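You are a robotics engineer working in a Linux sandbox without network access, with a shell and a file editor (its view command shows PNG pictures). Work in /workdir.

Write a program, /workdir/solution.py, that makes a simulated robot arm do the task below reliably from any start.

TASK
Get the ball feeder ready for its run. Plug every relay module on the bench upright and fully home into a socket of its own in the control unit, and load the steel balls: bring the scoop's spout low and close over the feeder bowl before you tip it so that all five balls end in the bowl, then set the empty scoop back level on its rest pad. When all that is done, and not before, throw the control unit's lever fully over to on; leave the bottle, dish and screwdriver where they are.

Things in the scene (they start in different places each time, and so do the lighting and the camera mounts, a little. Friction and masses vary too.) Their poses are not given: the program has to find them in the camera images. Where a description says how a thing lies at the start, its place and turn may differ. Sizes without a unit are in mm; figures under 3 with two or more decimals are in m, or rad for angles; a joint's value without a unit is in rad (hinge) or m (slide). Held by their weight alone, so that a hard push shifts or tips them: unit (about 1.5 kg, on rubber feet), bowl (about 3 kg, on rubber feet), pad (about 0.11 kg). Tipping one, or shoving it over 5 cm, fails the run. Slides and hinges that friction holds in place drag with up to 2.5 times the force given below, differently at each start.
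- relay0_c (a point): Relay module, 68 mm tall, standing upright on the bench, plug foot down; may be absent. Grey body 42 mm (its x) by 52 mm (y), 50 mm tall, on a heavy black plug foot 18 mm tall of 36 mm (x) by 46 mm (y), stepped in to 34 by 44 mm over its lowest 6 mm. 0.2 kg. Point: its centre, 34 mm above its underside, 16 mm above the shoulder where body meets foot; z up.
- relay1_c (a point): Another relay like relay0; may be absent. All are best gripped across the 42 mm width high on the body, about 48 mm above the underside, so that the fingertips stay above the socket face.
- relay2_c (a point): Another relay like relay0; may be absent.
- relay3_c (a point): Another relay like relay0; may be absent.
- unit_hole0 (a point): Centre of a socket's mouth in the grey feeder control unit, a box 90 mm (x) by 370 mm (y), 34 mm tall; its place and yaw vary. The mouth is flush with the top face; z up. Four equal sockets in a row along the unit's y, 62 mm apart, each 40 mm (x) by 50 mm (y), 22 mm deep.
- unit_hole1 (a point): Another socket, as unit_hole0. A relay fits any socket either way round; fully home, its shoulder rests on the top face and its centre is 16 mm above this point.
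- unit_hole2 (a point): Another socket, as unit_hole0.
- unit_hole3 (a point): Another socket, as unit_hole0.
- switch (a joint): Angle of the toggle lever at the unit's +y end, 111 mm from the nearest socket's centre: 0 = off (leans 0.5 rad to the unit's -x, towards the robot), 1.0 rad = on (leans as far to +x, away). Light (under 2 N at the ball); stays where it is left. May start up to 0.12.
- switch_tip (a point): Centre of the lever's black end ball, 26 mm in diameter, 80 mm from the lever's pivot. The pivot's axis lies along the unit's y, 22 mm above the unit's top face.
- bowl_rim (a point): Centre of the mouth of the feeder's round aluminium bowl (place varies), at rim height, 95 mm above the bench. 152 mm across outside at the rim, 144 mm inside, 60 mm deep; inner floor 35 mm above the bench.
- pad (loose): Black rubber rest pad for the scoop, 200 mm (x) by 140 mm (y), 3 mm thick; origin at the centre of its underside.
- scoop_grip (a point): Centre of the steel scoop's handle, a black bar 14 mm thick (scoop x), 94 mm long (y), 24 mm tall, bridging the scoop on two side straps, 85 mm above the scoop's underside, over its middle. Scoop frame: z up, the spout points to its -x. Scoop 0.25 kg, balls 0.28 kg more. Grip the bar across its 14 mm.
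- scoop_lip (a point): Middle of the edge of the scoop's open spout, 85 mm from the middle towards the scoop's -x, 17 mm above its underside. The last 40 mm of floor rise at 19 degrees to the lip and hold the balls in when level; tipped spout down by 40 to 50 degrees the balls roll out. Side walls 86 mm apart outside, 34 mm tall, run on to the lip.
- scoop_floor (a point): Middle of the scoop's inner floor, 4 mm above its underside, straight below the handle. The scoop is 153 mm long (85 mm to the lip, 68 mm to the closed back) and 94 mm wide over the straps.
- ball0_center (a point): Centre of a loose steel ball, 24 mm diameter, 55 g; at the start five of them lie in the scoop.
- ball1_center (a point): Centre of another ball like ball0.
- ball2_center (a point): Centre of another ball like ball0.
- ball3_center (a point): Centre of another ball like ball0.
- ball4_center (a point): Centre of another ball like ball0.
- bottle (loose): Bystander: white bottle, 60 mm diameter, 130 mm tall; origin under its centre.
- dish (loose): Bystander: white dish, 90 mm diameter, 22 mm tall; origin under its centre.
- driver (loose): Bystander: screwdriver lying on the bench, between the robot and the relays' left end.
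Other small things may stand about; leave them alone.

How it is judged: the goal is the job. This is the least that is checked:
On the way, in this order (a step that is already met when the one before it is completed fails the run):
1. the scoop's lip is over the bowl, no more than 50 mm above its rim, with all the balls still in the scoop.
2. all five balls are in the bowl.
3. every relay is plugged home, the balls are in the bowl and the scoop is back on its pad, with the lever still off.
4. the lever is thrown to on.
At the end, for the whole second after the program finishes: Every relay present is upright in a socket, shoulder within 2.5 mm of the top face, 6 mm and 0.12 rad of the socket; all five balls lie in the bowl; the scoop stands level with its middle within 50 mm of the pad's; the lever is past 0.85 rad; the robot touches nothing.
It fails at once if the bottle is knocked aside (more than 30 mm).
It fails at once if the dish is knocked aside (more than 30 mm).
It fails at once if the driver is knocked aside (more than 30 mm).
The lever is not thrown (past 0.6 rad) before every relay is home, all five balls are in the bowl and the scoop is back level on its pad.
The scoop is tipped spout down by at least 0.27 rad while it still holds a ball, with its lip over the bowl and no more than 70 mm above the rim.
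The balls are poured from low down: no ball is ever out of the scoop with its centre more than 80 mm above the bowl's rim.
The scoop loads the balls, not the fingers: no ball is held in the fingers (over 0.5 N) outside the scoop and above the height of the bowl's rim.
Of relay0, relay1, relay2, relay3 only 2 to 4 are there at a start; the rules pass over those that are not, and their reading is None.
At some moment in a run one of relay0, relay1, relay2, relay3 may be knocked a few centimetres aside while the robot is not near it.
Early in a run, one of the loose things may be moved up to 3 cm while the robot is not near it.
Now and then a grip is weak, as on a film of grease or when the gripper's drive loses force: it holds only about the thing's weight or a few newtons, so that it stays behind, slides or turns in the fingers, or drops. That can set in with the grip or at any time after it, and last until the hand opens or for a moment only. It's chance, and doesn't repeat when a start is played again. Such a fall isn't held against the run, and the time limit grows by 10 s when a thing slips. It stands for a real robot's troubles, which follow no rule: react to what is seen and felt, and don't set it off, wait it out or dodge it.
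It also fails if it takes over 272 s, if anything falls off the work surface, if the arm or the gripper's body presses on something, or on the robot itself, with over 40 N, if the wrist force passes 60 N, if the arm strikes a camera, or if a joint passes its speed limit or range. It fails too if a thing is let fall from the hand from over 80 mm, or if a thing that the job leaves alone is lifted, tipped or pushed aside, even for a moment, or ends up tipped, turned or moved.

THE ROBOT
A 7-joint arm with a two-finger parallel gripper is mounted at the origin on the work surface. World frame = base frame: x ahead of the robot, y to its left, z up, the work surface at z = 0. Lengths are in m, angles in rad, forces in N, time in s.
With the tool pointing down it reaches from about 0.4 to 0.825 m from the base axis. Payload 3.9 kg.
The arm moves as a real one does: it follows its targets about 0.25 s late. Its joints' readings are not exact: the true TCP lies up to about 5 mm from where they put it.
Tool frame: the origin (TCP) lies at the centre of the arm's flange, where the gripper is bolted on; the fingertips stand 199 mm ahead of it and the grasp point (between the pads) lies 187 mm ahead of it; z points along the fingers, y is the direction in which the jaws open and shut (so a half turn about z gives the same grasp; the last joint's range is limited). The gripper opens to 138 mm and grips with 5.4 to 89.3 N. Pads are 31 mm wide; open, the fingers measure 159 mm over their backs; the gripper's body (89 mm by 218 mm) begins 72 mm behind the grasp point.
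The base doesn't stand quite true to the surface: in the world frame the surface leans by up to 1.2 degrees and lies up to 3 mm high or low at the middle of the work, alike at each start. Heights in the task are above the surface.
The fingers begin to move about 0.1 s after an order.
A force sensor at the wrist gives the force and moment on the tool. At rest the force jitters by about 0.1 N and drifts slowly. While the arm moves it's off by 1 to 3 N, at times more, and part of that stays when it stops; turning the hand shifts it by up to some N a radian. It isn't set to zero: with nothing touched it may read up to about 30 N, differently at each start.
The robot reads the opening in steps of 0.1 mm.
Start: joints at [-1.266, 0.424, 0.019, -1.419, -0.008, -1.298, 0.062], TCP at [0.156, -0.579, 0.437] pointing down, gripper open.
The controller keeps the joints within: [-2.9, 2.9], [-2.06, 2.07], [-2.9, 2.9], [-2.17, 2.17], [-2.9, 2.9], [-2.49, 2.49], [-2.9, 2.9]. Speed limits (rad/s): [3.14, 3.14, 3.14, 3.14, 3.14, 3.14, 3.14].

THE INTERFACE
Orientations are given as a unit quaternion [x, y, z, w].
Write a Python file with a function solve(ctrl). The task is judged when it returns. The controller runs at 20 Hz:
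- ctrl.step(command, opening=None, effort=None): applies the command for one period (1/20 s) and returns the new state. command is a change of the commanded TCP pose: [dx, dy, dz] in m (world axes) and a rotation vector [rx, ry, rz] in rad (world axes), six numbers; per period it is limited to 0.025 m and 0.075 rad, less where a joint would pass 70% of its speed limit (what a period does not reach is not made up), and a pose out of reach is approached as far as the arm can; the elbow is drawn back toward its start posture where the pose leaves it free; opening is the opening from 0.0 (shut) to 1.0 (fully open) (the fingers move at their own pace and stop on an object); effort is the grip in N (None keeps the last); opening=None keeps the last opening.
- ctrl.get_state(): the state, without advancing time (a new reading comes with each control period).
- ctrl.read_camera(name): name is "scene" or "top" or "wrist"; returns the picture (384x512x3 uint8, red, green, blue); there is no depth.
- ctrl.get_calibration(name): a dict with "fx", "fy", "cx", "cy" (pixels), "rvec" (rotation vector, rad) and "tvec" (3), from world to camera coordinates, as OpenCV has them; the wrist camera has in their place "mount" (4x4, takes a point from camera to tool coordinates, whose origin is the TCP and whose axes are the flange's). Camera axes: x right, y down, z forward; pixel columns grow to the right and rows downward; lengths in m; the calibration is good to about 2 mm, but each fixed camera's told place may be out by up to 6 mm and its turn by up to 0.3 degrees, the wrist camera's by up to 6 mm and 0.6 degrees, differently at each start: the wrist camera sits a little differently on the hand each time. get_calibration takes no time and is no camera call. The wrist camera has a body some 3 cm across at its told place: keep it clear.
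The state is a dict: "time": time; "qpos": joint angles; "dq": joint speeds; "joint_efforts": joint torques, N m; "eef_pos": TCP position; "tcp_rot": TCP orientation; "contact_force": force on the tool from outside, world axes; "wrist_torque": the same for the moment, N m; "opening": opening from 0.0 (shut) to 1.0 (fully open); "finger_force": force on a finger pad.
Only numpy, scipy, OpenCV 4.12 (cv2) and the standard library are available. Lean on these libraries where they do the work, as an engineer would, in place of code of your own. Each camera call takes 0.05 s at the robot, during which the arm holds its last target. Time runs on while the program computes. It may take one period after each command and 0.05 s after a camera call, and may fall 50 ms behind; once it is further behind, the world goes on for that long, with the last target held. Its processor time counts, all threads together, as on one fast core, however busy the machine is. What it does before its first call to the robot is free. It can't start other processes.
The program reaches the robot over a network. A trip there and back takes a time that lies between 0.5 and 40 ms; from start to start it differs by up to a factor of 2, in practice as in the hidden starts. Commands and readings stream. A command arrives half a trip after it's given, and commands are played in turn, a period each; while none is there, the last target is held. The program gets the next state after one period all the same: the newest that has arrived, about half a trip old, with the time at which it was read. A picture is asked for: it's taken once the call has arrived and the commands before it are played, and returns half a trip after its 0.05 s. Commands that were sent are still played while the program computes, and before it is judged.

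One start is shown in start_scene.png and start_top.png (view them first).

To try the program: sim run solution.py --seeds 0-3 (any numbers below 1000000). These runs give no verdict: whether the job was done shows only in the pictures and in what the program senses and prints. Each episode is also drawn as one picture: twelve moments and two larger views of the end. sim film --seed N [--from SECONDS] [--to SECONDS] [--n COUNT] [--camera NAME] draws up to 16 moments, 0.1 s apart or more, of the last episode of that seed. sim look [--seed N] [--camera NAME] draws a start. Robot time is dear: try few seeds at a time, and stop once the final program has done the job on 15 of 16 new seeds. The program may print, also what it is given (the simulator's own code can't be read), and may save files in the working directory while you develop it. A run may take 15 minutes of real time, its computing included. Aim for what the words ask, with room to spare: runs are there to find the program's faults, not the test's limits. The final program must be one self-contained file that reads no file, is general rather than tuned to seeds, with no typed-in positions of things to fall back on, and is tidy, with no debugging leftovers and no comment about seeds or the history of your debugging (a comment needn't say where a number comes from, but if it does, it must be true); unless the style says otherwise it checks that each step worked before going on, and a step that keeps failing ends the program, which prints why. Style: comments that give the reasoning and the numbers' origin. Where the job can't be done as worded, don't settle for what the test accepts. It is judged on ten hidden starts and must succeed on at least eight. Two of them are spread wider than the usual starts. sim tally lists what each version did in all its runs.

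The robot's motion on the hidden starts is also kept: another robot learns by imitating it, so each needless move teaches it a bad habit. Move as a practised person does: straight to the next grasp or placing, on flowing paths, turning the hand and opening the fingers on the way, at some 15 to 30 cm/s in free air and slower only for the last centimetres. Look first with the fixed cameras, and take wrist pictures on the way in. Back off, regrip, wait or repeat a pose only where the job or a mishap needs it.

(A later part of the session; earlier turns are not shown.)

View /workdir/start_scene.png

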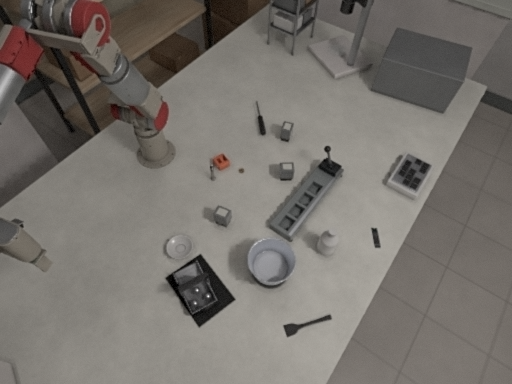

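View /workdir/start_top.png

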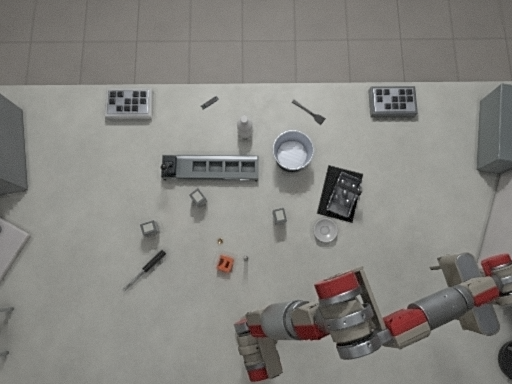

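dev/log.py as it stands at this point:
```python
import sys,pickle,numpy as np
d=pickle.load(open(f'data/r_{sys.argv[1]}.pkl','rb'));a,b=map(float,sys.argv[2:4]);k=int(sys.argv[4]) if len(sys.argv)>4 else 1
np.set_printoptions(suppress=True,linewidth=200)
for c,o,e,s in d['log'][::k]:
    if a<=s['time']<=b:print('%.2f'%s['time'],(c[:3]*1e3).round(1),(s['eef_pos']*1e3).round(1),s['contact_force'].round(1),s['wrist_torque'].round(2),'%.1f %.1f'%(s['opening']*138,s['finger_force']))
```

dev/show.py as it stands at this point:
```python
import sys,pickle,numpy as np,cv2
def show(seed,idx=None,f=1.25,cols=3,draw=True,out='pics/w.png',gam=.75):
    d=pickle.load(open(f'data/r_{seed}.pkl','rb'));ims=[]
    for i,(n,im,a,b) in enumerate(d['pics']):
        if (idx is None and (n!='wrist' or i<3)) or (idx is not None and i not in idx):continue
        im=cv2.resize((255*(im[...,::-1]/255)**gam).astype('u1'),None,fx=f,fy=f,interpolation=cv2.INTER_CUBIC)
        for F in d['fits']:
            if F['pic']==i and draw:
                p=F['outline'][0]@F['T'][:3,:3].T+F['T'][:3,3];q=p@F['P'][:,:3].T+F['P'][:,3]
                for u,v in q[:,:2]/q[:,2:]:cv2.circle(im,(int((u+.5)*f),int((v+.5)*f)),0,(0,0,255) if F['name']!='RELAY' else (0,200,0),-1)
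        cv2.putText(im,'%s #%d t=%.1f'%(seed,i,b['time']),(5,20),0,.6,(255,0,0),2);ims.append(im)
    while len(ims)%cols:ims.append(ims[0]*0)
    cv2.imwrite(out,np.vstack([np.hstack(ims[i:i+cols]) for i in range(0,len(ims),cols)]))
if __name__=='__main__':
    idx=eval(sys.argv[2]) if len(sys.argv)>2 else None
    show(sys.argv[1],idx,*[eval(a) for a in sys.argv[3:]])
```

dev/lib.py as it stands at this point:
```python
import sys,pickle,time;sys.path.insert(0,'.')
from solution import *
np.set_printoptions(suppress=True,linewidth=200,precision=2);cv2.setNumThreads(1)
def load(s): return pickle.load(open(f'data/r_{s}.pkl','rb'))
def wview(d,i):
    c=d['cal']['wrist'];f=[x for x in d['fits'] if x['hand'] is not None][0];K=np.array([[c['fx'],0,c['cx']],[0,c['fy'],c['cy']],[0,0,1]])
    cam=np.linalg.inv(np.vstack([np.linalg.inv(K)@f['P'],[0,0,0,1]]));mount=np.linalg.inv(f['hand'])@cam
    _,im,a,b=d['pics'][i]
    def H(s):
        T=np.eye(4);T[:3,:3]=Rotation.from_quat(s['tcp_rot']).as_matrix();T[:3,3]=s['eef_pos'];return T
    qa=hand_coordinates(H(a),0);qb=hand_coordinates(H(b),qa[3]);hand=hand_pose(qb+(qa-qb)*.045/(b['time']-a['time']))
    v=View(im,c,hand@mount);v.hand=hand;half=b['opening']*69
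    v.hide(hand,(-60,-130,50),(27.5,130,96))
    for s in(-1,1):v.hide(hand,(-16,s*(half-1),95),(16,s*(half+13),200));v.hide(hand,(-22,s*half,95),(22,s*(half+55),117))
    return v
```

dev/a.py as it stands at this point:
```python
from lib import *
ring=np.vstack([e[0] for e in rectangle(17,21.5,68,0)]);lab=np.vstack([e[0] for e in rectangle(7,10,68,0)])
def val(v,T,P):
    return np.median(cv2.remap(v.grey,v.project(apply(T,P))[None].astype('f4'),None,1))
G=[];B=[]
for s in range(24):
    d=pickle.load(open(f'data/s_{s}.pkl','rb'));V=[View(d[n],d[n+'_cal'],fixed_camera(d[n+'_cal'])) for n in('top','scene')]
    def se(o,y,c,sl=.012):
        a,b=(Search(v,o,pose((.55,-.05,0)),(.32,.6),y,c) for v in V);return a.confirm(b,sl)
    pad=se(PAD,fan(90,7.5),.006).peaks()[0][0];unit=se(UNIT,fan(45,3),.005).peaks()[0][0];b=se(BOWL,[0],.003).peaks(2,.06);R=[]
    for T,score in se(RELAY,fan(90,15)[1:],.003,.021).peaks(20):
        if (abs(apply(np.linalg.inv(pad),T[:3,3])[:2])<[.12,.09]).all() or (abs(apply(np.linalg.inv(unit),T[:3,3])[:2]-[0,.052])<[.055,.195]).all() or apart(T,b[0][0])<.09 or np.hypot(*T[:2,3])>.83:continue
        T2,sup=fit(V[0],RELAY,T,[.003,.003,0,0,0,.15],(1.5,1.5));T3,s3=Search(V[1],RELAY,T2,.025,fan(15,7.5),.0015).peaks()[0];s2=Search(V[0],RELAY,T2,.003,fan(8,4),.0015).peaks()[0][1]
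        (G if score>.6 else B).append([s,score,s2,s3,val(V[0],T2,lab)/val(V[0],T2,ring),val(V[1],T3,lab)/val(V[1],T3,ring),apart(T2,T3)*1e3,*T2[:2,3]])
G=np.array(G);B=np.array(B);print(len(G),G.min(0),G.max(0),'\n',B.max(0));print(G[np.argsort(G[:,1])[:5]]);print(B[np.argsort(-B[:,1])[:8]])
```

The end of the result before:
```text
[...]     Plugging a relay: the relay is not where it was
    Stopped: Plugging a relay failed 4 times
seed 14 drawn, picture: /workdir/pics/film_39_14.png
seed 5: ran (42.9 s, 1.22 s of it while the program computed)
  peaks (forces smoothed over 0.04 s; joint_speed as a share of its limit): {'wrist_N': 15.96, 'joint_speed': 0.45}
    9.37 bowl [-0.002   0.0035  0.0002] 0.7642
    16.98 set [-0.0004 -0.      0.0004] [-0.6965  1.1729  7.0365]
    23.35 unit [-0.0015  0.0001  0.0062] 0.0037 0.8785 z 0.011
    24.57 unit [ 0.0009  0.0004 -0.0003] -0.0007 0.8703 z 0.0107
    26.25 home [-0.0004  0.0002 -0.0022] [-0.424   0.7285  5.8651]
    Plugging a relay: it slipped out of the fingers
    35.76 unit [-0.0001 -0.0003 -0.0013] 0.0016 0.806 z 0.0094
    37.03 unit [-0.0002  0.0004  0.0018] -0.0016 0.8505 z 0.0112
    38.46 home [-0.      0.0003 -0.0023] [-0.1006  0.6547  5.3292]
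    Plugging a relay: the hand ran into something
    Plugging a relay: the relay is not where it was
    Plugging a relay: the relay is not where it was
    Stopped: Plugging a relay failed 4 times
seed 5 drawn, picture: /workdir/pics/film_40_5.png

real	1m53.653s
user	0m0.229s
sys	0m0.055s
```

```bash
cd /workdir; cat data/o_12.txt | tail -12; python3 dev/log.py 12 5.4 7.2; echo;  python3 dev/log.py 6 24.9 25.8; echo; python3 dev/log.py 14 23 26.8 2; grep -E "^ +2[0-9]\." data/o_14.txt; echo; grep -B6 slipped data/o_5.txt;  python3 dev/log.py 5 29.8 31.5; python3 dev/show.py 14 "list(range(3,18))" 1.0 4
```

View /workdir/pics/w.png

```text
                        ~~~~~~~~~^^^^^^^^^^^^^^^^^^^
      File "/workdir/dev/run_12.py", line 728, in pour
        arm.run()
        ~~~~~~~^^
      File "/workdir/dev/run_12.py", line 465, in run
        self.step()
        ~~~~~~~~~^^
      File "/workdir/dev/run_12.py", line 452, in step
        raise Mishap("it slipped out of the fingers")
    program.Mishap: it slipped out of the fingers
seed 12 drawn, picture: /workdir/pics/film_35_12.png
1 run
5.43 [0. 0. 0.] [ 465.8 -262.   273.7] [ 5.7 18.1 -4.9] [-0.82  0.09 -0.71] 59.9 0.0
5.48 [0. 0. 0.] [ 465.8 -262.   271.9] [ 5.7 17.9 -4.7] [-0.82  0.09 -0.71] 59.9 0.0
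5.53 [0. 0. 0.] [ 465.8 -261.9  270.7] [ 6.3 18.1 -4.9] [-0.84  0.09 -0.7 ] 59.9 0.0
5.58 [0. 0. 0.] [ 466.  -261.7  269.8] [ 6.3 17.8 -4.9] [-0.84  0.08 -0.7 ] 59.9 0.0
5.63 [0. 0. 0.] [ 466.2 -261.2  269.2] [ 6.2 18.3 -5. ] [-0.85  0.08 -0.7 ] 58.0 0.0
5.68 [0. 0. 0.] [ 466.5 -260.5  268.6] [ 6.1 17.7 -5.2] [-0.84  0.09 -0.71] 49.0 0.0
5.73 [0. 0. 0.] [ 466.8 -259.6  268.2] [ 6.8 19.3 -5.3] [-0.72 -0.01 -0.7 ] 37.0 0.0
5.78 [0. 0. 0.] [ 466.5 -259.5  267.8] [ 6.6 18.9 -4.3] [-0.78  0.03 -0.7 ] 23.8 0.0
5.83 [0. 0. 0.] [ 466.1 -260.1  267.7] [ 8.  18.5 -2.6] [-0.63 -0.24 -0.7 ] 13.7 70.0
5.88 [0.  0.  0.1] [ 465.9 -260.2  267.5] [ 8.3 18.4 -3.1] [-0.67 -0.47 -0.62] 13.7 69.9
5.93 [0.  0.  0.4] [ 465.8 -260.1  267.5] [ 9.  18.7 -0.7] [-0.64 -0.62 -0.62] 13.7 69.9
5.98 [0.  0.  1.1] [ 465.7 -260.1  267.5] [10.1 18.6 -0.4] [-0.66 -0.8  -0.59] 13.7 69.9
6.03 [0. 0. 2.] [ 465.6 -260.2  267.4] [ 9.9 19.  -2. ] [-0.69 -0.89 -0.64] 14.0 29.5
6.08 [0.  0.  3.2] [ 465.6 -260.4  267.3] [10.2 18.8 -4.4] [-0.71 -0.71 -0.65] 14.0 14.1
6.13 [0.  0.  4.4] [ 465.2 -260.6  267.4] [ 8.8 18.5 -5.7] [-0.72 -0.52 -0.7 ] 14.1 12.9
6.18 [0.  0.  5.7] [ 464.8 -261.1  267.9] [ 7.9 18.5 -5.7] [-0.77 -0.49 -0.69] 14.1 12.8
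6.23 [0. 0. 7.] [ 464.9 -261.7  268.8] [ 8. 18. -6.] [-0.83 -0.54 -0.67] 14.1 12.7
6.28 [0. 0. 8.] [ 465.2 -262.   270. ] [ 8.2 17.9 -6.6] [-0.86 -0.58 -0.66] 14.1 12.7
6.33 [0.  0.  8.9] [ 465.2 -262.1  272.5] [ 8.6 17.6 -8.4] [-0.86 -0.59 -0.68] 14.3 12.7
6.38 [0.  0.  9.5] [ 465.2 -262.2  277.3] [ 8.3 17.9 -7.2] [-0.83 -0.46 -0.69] 14.3 12.7
6.43 [0.1 0.  9.7] [ 465.2 -262.4  283.5] [ 7.4 17.5 -7.4] [-0.84 -0.33 -0.67] 14.1 12.7
6.48 [0.3 0.2 9.6] [ 465.1 -262.5  290.8] [ 8.  18.1 -5.9] [-0.86 -0.19 -0.67] 14.0 12.7
6.53 [0.8 0.4 9.1] [ 465.  -262.6  298.7] [ 6.9 18.  -6.8] [-0.83 -0.14 -0.7 ] 11.9 0.0
7.03 [1.4 0.8 8.4] [ 466.4 -261.6  344.5] [ 7.  18.4 -4.6] [-0.85  0.11 -0.71] 0.4 0.0

24.93 [ 0.   0.  -1.7] [520.5  27.2 269.2] [-7.5 16.5  0.4] [0.47 0.15 0.29] 42.1 44.7
24.98 [ 0.   0.  -1.6] [520.5  27.3 267.4] [-7.5 16.4  0.2] [0.47 0.15 0.29] 42.1 44.7
25.02 [ 0.   0.  -1.2] [520.5  27.3 265.7] [-7.9 16.6  0.2] [0.47 0.16 0.28] 42.1 44.7
25.07 [ 0.   0.  -0.7] [520.5  27.3 263.9] [-7.7 17.1  0.4] [0.46 0.14 0.27] 42.1 44.7
25.12 [ 0.   0.  -0.3] [520.7  27.5 263.4] [-7.8 17.6  9.7] [0.47 0.24 0.28] 42.1 44.7
25.25 [0.  0.  6.6] [521.   27.6 263. ] [-11.8  18.7  26.4] [0.63 1.01 0.29] 42.1 44.7
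25.30 [-0.5  0.9  5.5] [520.9  27.6 263. ] [-12.3  18.8  28.2] [0.66 1.11 0.3 ] 42.1 44.7
25.35 [0. 0. 0.] [521.   27.6 261.3] [-8.2 16.3  2.4] [0.46 0.12 0.3 ] 45.1 0.0
25.40 [0. 0. 0.] [520.8  27.3 260. ] [-8.  17.5 -1.2] [0.54 0.15 0.29] 55.0 0.0
25.45 [-0.  -0.   0.3] [520.4  26.8 262. ] [-8.  16.3  7.2] [0.41 0.19 0.28] 62.2 0.0
25.50 [-0.1 -0.1  2.1] [519.8  27.1 260.5] [-8.3 16.5  0.7] [0.49 0.22 0.29] 64.6 0.0
25.55 [-0.5 -0.8  5. ] [518.8  27.3 261.4] [-8.  16.5  2.4] [0.5  0.18 0.29] 65.5 0.0
25.60 [-1.3 -2.1  7.9] [518.3  27.7 262.2] [-8.1 16.5  1.1] [0.48 0.16 0.29] 65.9 0.0
25.65 [-2.4 -3.8  9.7] [517.9  28.1 263.4] [-6.9 17.  -0.1] [0.53 0.02 0.3 ] 65.9 0.0
25.70 [-3.6 -5.7  9.7] [517.   28.  266.5] [-9.2 17.4  1.2] [0.55 0.22 0.28] 66.0 0.0
25.75 [-4.8 -7.5  7.9] [516.7  26.9 271.7] [-7.8 17.2  1. ] [0.5  0.12 0.27] 66.0 0.0
25.80 [-5.8 -9.2  5. ] [516.1  25.3 278.6] [-6.6 17.7  1.8] [0.51 0.1  0.29] 66.0 0.0

23.02 [0. 0. 0.] [663.7 154.9 300.5] [ 9.1  7.1 -6. ] [-0.12  0.09  0.05] 41.9 44.9
23.19 [-0.2 -0.1 -0.2] [663.7 154.9 296.6] [ 9.1  7.2 -5.5] [-0.1   0.1   0.07] 41.9 44.9
23.29 [-0.7 -0.2 -0.9] [663.6 154.9 295.7] [ 9.   7.1 -5.1] [-0.11  0.09  0.06] 41.9 44.9
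23.39 [-0.8 -0.3 -1.3] [663.4 154.8 294.3] [ 9.3  6.6 -5. ] [-0.11  0.09  0.06] 41.9 44.9
23.49 [-0.4 -0.1 -1. ] [662.6 154.6 291.7] [ 8.8  7.1 -5.2] [-0.12  0.09  0.06] 41.9 44.9
23.59 [-0.  -0.  -0.3] [661.5 154.2 288.3] [ 9.8  7.1 -6.2] [-0.12  0.12  0.06] 41.9 44.9
23.69 [ 0.   0.  -0.4] [660.6 153.9 285.4] [ 9.4  7.1 -6.1] [-0.14  0.09  0.07] 41.9 44.9
23.79 [ 0.   0.  -1.4] [660.  153.7 284.9] [ 9.   6.9 -5.7] [-0.11  0.15  0.06] 41.9 44.9
23.89 [ 0.   0.  -1.7] [659.8 153.6 285.5] [ 9.1  6.8 -4.8] [-0.12  0.12  0.05] 41.9 44.9
23.99 [ 0.   0.  -1.7] [659.6 153.6 284.5] [ 9.   6.9 -5.4] [-0.11  0.12  0.07] 41.9 44.9
24.09 [ 0.   0.  -1.7] [659.4 153.6 283. ] [ 9.3  7.2 -6. ] [-0.13  0.15  0.06] 41.9 44.9
24.19 [ 0.   0.  -1.7] [659.3 153.6 281.5] [ 9.   7.6 -5.8] [-0.12  0.14  0.06] 41.9 44.9
24.29 [ 0.   0.  -1.7] [659.2 153.6 280. ] [ 9.1  7.2 -5.7] [-0.12  0.15  0.06] 41.9 44.9
24.39 [ 0.   0.  -1.7] [659.3 153.6 278. ] [ 9.   7.2 -4.6] [-0.12  0.13  0.07] 41.9 44.9
24.56 [ 0.1  0.1 14. ] [659.1 153.7 271. ] [ 9.9  8.  -6.4] [-0.13  0.12  0.05] 41.9 44.9
24.66 [-0. -0.  1.] [658.2 153.6 267.6] [ 8.3  6.4 -7.3] [-0.14  0.25  0.06] 41.9 44.9
24.76 [-0.1 -0.1  2.3] [659.4 153.8 268. ] [11.2  8.  -5.9] [-0.05 -0.12  0.06] 41.9 44.9
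24.86 [-0.1 -0.1  2.4] [658.3 153.5 268.3] [11.   7.2 -7.5] [-0.06 -0.32  0.06] 41.9 44.9
24.96 [-0.  -0.   1.3] [658.5 153.4 273. ] [10.8  7.5 -6.6] [-0.09 -0.13  0.06] 41.9 44.9
25.06 [-0.  -0.   0.2] [658.5 153.3 279.9] [ 9.2  7.2 -5.4] [-0.13  0.15  0.06] 41.9 44.9
25.16 [0. 0. 0.] [658.9 153.4 285.2] [ 9.6  7.  -5.6] [-0.13  0.13  0.06] 41.9 44.9
25.26 [0. 0. 0.] [659.  153.4 288.1] [ 9.2  7.4 -5.9] [-0.12  0.14  0.07] 41.9 44.9
25.36 [0. 0. 0.] [659.  153.4 289.5] [ 9.   6.7 -6.3] [-0.12  0.14  0.06] 41.9 44.9
25.52 [-0.  -0.  -0.1] [659.2 153.4 290.4] [ 8.8  7.1 -6.3] [-0.14  0.13  0.08] 41.9 44.9
25.62 [-0.  -0.  -0.5] [659.2 153.5 290.6] [ 8.8  7.1 -6.2] [-0.12  0.13  0.06] 41.9 44.9
25.73 [ 0.  -0.  -1.4] [659.3 153.5 290.7] [ 8.7  7.1 -6. ] [-0.13  0.12  0.06] 41.9 44.9
25.82 [ 0.  0. -2.] [659.5 153.5 290.6] [ 8.3  7.1 -6.1] [-0.12  0.15  0.06] 41.9 44.9
25.93 [ 0.   0.  -1.8] [659.9 153.5 290.5] [ 8.8  7.3 -6.2] [-0.13  0.15  0.04] 41.9 44.9
26.02 [ 0.   0.  -1.7] [660.6 153.8 290.5] [ 9.   6.6 -5.2] [-0.13  0.16  0.06] 41.9 44.9
26.12 [ 0.   0.  -1.7] [660.8 153.8 288.7] [ 9.6  7.3 -4.9] [-0.11  0.12  0.07] 41.9 44.9
26.23 [ 0.   0.  -1.7] [660.1 153.7 283.8] [ 9.9  7.7 -5.5] [-0.13  0.16  0.07] 41.9 44.9
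26.39 [ 0.1  0.2 14.8] [660.3 153.9 282.2] [ 3.7  7.3 21. ] [0.1  1.09 0.1 ] 41.9 44.9
26.49 [0. 0. 0.] [660.3 153.9 282.1] [ 2.7  6.9 23.1] [0.07 1.26 0.1 ] 41.9 44.9
26.59 [0. 0. 0.] [659.8 154.  276.9] [  9.9   8.8 -10.5] [-0.06  0.17  0.05] 55.0 0.2
26.69 [-0.9  0.2  1.4] [659.4 153.7 280.7] [10.6  7.3 -2.6] [-0.13  0.24  0.05] 64.6 0.9
26.79 [-4.2  0.8  5.3] [658.2 153.9 280.7] [ 7.7  6.7 -4.8] [-0.13  0.28  0.06] 65.9 0.2
    20.55 held [ 1.200e-03 -2.000e-04  2.413e-01] -0.0159 1.0
    21.97 unit [-0.001  -0.0003  0.005 ] 0.0029 0.9608 z 0.007
    23.09 unit [ 0.0003 -0.0003 -0.0004] -0.0015 0.8775 z 0.0066
    24.51 home [0.0013 0.0004 0.0108] [-0.5745  0.0279  7.9156]
    25.43 unit [-0.0001 -0.0002  0.0001] -0.0005 0.8543 z 0.0067
    26.34 home [0.0028 0.0007 0.0172] [ 0.1682  0.9832 10.3565]
    27.93   cand [-0.     -0.0011  0.0021] 0.9142 0.9643
    27.93   cand [-0.0683  0.018  -0.0008] 0.4097 0.2195
    27.93 relay [-0.     -0.0011  0.0021] slack 0.012 grip 0.054
    29.95 held [ 0.0006 -0.0006  0.2421] -0.0012 1.0

    24.57 unit [ 0.0009  0.0004 -0.0003] -0.0007 0.8703 z 0.0107
    26.25 home [-0.0004  0.0002 -0.0022] [-0.424   0.7285  5.8651]
    28.38   cand [0.0021 0.0014 0.0013] 0.9223 0.9762
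    28.38   cand [-0.0386  0.08   -0.001 ] 0.7545 0.9861
    28.38 relay [0.0021 0.0014 0.0013] slack 0.012 grip 0.054
    30.52 held [0.0044 0.0007 0.2421] 0.0018 0.7692
    Plugging a relay: it slipped out of the fingers
29.83 [0. 0. 0.] [482.4 115.2 248.5] [  2.3 -20.   -1.8] [-1.6  -0.28  0.44] 42.9 0.7
29.88 [0. 0. 0.] [482.5 115.1 248.4] [  2.  -17.2  -0.2] [-1.04 -0.15  0.46] 41.9 44.8
29.93 [0.  0.  0.1] [482.5 115.1 248.4] [  2.2 -17.5   0.9] [-1.01 -0.13  0.45] 41.9 44.8
29.98 [0.  0.  0.9] [482.5 115.2 248.4] [  2.1 -17.5   2.6] [-1.01 -0.07  0.45] 41.9 44.8
30.03 [0.  0.  2.4] [482.6 115.3 248.3] [  2.5 -19.7   4.9] [-1.16 -0.16  0.43] 41.9 45.1
30.08 [0.  0.  4.4] [482.6 115.3 247.8] [  3.1 -16.7  -1.4] [-1.14 -0.29  0.42] 42.1 22.0
30.13 [0.  0.  6.7] [482.6 115.3 247.8] [  2.9 -16.9  -2.8] [-1.08 -0.29  0.43] 42.1 20.2
30.18 [0.  0.  8.8] [482.6 115.4 247.8] [  3.  -16.5  -2. ] [-1.03 -0.29  0.43] 42.1 20.0
30.23 [ 0.   0.  10.7] [482.6 115.4 247.9] [  4.5 -16.1  -6.7] [-1.05 -0.44  0.42] 42.1 20.0
30.28 [ 0.   0.  11.9] [481.3 114.9 250. ] [  4.6 -16.6  -5.5] [-1.07 -0.44  0.42] 42.1 20.0
30.33 [ 0.  -0.  12.4] [479.4 114.1 254.3] [  3.  -17.   -5.9] [-1.15 -0.32  0.43] 42.1 20.0
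30.38 [ 0.1 -0.1 12.1] [478.4 113.7 261.1] [  1.1 -17.   -6.3] [-1.15 -0.19  0.43] 41.9 20.0
30.43 [ 0.6 -0.3 11. ] [479.1 113.8 269.7] [  2.8 -17.5  -4.6] [-1.16 -0.29  0.45] 41.1 19.4
30.57 [ 1.6 -0.6  9.3] [481.6 114.2 296.9] [  4.2 -16.5  -1.3] [-1.13 -0.35  0.43] 2.9 0.0
30.62 [0. 0. 0.] [482.  114.3 305.6] [  4.1 -16.8  -1.3] [-1.15 -0.37  0.44] 1.0 0.0
30.67 [0. 0. 0.] [481.9 114.2 312.5] [  3.2 -15.6  -2.6] [-1.1  -0.29  0.44] 0.4 0.0
30.72 [0. 0. 0.] [482.  113.9 318.7] [  3.9 -16.6  -2.4] [-1.15 -0.28  0.42] 2.4 0.0
30.77 [0. 0. 0.] [482.4 113.6 324.1] [  3.9 -16.6  -2.4] [-1.15 -0.29  0.44] 11.5 0.0
30.82 [-0.  -0.   0.2] [483.  113.7 328.2] [  3.6 -17.4  -1.9] [-1.17 -0.29  0.44] 23.5 0.0
30.87 [-0.2 -0.   1.3] [483.4 113.9 331.2] [  3.3 -16.9  -2.2] [-1.14 -0.31  0.43] 36.7 0.0
30.92 [-0.4 -0.   3. ] [483.6 114.  333.3] [  3.2 -17.3  -3.2] [-1.15 -0.33  0.42] 50.1 0.0
30.97 [-0.6 -0.1  4.7] [483.8 114.1 334.9] [  3.1 -17.   -3.4] [-1.13 -0.32  0.42] 60.4 0.0
31.02 [-0.7 -0.1  5.8] [483.9 114.1 336.4] [  3.6 -17.3  -3.4] [-1.14 -0.31  0.42] 64.0 0.0
31.07 [-0.7 -0.1  5.8] [483.8 114.1 338.4] [  3.1 -17.2  -3.2] [-1.13 -0.31  0.41] 65.3 0.0
31.12 [-0.6 -0.1  4.7] [483.7 114.1 341.3] [  2.6 -17.6  -3.4] [-1.15 -0.28  0.44] 65.8 0.0
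31.17 [-0.4 -0.   3. ] [483.4 114.1 345. ] [  3.1 -17.5  -2.8] [-1.13 -0.29  0.43] 65.9 0.0
31.22 [-0.2 -0.   1.3] [483.1 114.  349.3] [  2.7 -18.3  -3.7] [-1.13 -0.25  0.43] 66.0 0.0
31.27 [-0.  -0.   0.2] [482.7 114.  353.9] [  2.3 -18.2  -3. ] [-1.17 -0.26  0.44] 66.0 0.0
31.32 [ 0.   0.  -0.2] [482.4 113.9 358. ] [  3.9 -17.4  -2.6] [-1.13 -0.27  0.44] 66.0 0.0
31.37 [ 0.   0.  -1.3] [482.  113.9 361.3] [  4.  -17.9  -2.7] [-1.15 -0.3   0.42] 66.0 0.0
31.42 [ 0.   0.  -3.3] [481.7 113.9 363.7] [  3.3 -16.5  -3.2] [-1.14 -0.28  0.42] 66.0 0.0
31.47 [ 0.   0.  -5.5] [481.5 113.8 365.2] [  3.2 -17.4  -3.2] [-1.16 -0.3   0.42] 66.0 0.0
```

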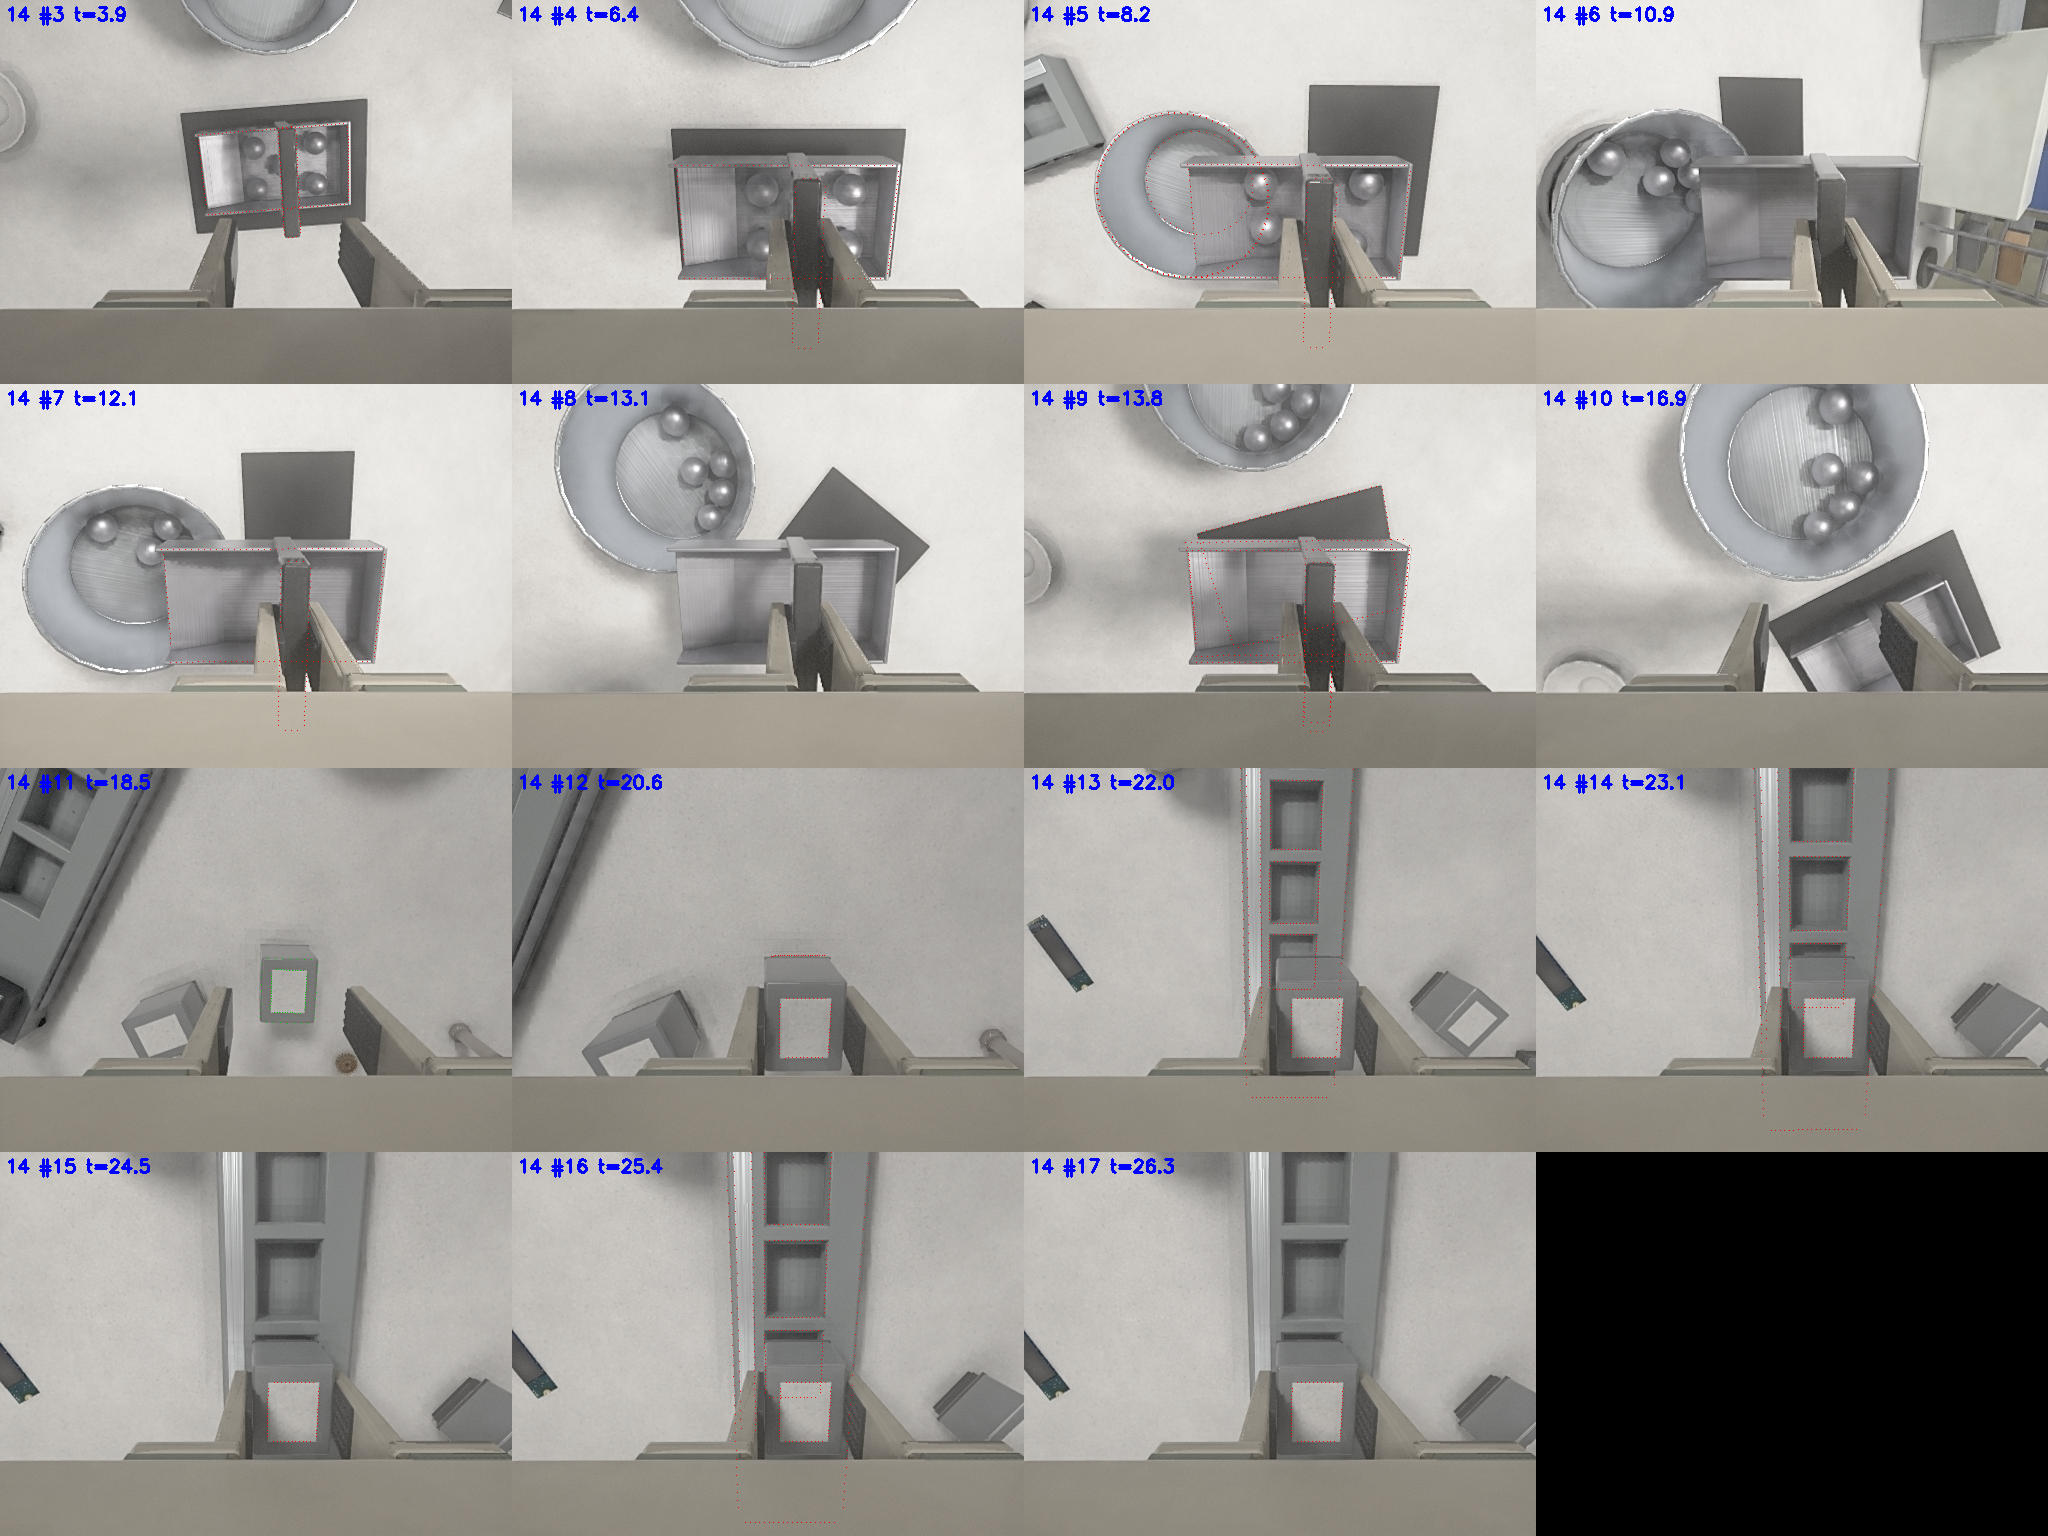

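```bash
cd /workdir; cat > dev/a.py <<'E'
from lib import *
parts=dict(bar=rectangle(7,47,97,EITHER),ridge=[line((-83,41.5,34),(64,41.5,34),(0,1,0),RIDGE,4),line((-83,-41.5,34),(64,-41.5,34),(0,-1,0),RIDGE,4),line((66.5,-39,34),(66.5,39,34),(1,0,0),RIDGE,3)],
 outer=[line((-83,43,34),(64,43,34),(0,1,0),EITHER,4),line((-83,-43,34),(64,-43,34),(0,-1,0),EITHER,4),line((68,-39,34),(68,39,34),(1,0,0),EITHER,3)],lip=[line((-85,-37,17),(-85,37,17),(1,0,0),EITHER,4)])
ims=[]
for s in (13,6,20,14,5):
    d=load(s);F=[x for x in d['fits'] if x['name']=='SCOOP' and x['hand'] is not None]
    for pic in sorted({x['pic'] for x in F}):
        x=[x for x in F if x['pic']==pic][0];v=wview(d,pic);o=[]
        for k,ps in parts.items():
            for p in ps:
                O=Outline(p);seen,f,n,c=v.edges(O,x['T'],2);m=((f-v.project(apply(x['T'],O.points[seen])))*n).sum(1)
                o.append('%4.1f/%3.0f'%(np.median(m),100*np.mean((abs(m)<1)&(c>2))) if len(seen)>2 else '    -   ')
            o.append('|')
        print(s,pic,'%.2f'%x['support'],*o)
    bowl=[x for x in d['fits'] if x['name']=='BOWL'][-1]['T'];held=np.linalg.inv(F[1]['hand'])@F[1]['guess'];row=[]
    for i in (6,8,10):
        v=wview(d,i)
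        if i<10:v.hide(v.hand@held,(-87,-48,0),(70,48,36))
        fr=v.facing(apply(bowl,[0,0,.047]));pk=Search(v,BALL,fr,.052,[0],.001).peaks(7,.019)
        im,m=v.plan(fr@pose((-.075,-.075,0)),.0005,(300,300));im=cv2.cvtColor((im*(.5+.5*m)).clip(0,255).astype('u1'),8)
        for T,sc in pk:
            u=(apply(np.linalg.inv(fr),T[:3,3])[:2]+.075)/.0005;cv2.putText(im,'%d'%(sc*100),(int(u[0])-10,int(u[1])+5),0,.5,(0,0,255),1)
        row.append(im)
    ims.append(np.vstack(row))
cv2.imwrite('pics/w.png',np.hstack(ims))
E
python3 dev/a.py
```

View /workdir/pics/w.png

```text
13 3 0.79 -0.0/ 97  0.4/100 -0.6/100 -1.5/  0 | -0.0/ 97 -0.2/ 87  1.0/ 62 | -0.4/ 97  0.0/ 87  1.0/ 65 |  0.4/100 |
13 4 0.73 -0.0/100     -    -1.9/ 20 -0.2/100 | -0.0/ 92     -     0.1/ 92 | -0.8/ 92     -    -0.3/100 |  2.0/  0 |
13 5 0.65  0.1/100     -    -1.7/  0 -0.0/100 | -0.0/ 65     -     0.0/ 88 | -1.2/ 32     -     0.8/ 46 |  0.7/ 50 |
13 7 0.70 -1.3/  0     -     0.1/100  0.0/100 | -0.1/ 51     -    -0.1/ 88 | -0.6/ 54     -     0.5/ 96 | -0.1/ 89 |
13 9 0.63 -1.0/ 33     -    -0.4/100 -0.2/100 |  0.1/ 86     -    -0.1/ 62 | -1.0/ 38     -     0.1/ 96 |  1.0/ 39 |
6 3 0.85  0.0/100 -0.5/100 -0.6/100 -1.1/  0 | -0.1/ 95 -0.2/ 87  0.7/100 | -0.5/ 62 -0.0/ 90  0.8/100 |  1.7/ 22 |
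6 4 0.69 -0.1/100     -    -1.5/ 20 -0.2/100 | -0.1/ 65     -     0.0/100 | -1.0/ 43     -    -0.2/100 |  2.0/  0 |
6 5 0.75  2.0/  0     -    -2.0/ 20  0.0/100 |  0.0/ 73     -     0.0/100 | -0.9/ 70     -     0.5/ 96 | -0.0/ 83 |
6 7 0.92 -0.5/100     -    -0.5/100  0.1/100 | -0.0/ 81     -     0.0/100 | -0.4/ 62     -    -0.6/ 92 | -0.1/ 89 |
6 9 0.54  0.2/100     -    -0.4/100 -0.1/100 | -0.1/ 68  2.0/  0 -0.1/ 27 | -0.7/ 41     -     1.2/  8 | -2.0/  0 |
20 3 0.65 -0.0/100  0.0/100 -0.3/100  0.1/100 | -0.0/ 81 -0.3/ 35  1.3/  0 | -0.2/ 89  0.6/ 68  1.4/  0 |  1.0/ 56 |
20 4 0.73  0.3/100     -    -1.6/  0  0.0/100 | -0.0/ 84     -     0.1/100 | -0.9/ 62     -     0.5/ 92 |  1.6/ 33 |
20 5 0.65  2.0/  0     -    -0.7/ 80 -0.1/ 67 |  0.4/ 41     -     0.1/100 | -0.6/ 81     -    -1.1/ 40 |  0.1/100 |
20 7 0.79  0.3/100     -    -1.3/  0 -0.1/100 | -0.0/ 70     -     0.2/ 92 | -1.0/ 57     -    -1.4/ 12 |  0.1/ 89 |
20 9 0.65 -2.0/  0     -     1.3/  0  0.0/100 | -0.1/ 54     -    -0.1/100 | -1.2/ 38     -    -0.9/ 28 |  2.0/  0 |
14 3 0.60  0.0/ 90  0.6/100 -0.4/ 87 -0.9/100 |  0.2/ 54  0.0/ 89  1.5/  0 | -0.3/ 81  0.0/ 89  1.3/  0 |  1.3/  0 |
14 4 0.62  2.0/  0     -    -0.5/ 20  0.0/100 |  0.0/ 62 -1.7/  0  0.0/100 | -1.2/ 41     -    -0.9/ 69 |  0.0/100 |
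14 5 0.68  1.6/  0     -    -2.0/ 40 -0.2/100 | -0.0/ 89  0.0/ 90 -0.0/ 81 | -1.1/  3     -    -0.2/100 | -0.1/ 78 |
14 7 0.60 -0.8/ 83     -    -0.3/100 -0.1/100 | -0.0/ 84 -0.5/ 53 -1.0/  0 | -1.2/  8     -    -0.2/100 | -0.2/100 |
14 9 0.47  0.1/ 86     -    -0.7/100  0.0/100 |  0.1/ 41 -1.4/  0  0.7/ 27 |  0.2/ 49     -    -0.7/ 77 | -1.6/ 44 |
5 3 0.69  0.1/ 93  0.0/100 -0.3/ 97 -0.7/100 | -0.0/ 89 -0.2/ 82  1.2/  0 | -0.4/ 92 -0.2/ 85  1.2/  0 |  2.0/  0 |
5 4 0.69  1.7/  0     -    -1.1/ 40  0.0/ 67 |  0.1/ 86     -     0.0/ 70 | -0.7/ 49     -    -0.2/ 91 |  0.1/ 94 |
5 5 0.76  0.7/100     -    -1.0/ 40 -0.0/100 |  0.2/ 76     -     0.2/ 83 | -0.8/ 70     -     1.1/ 13 |  0.7/ 56 |
5 7 0.82 -0.8/100     -     0.5/100  0.1/100 | -0.0/ 76     -    -0.3/ 74 | -0.9/ 54     -     0.5/ 78 | -0.0/ 72 |
5 9 0.74 -0.1/100     -    -0.2/100 -0.0/100 |  0.0/ 92     -    -0.0/ 87 | -0.9/ 51     -    -0.0/ 96 |  0.0/100 |
```

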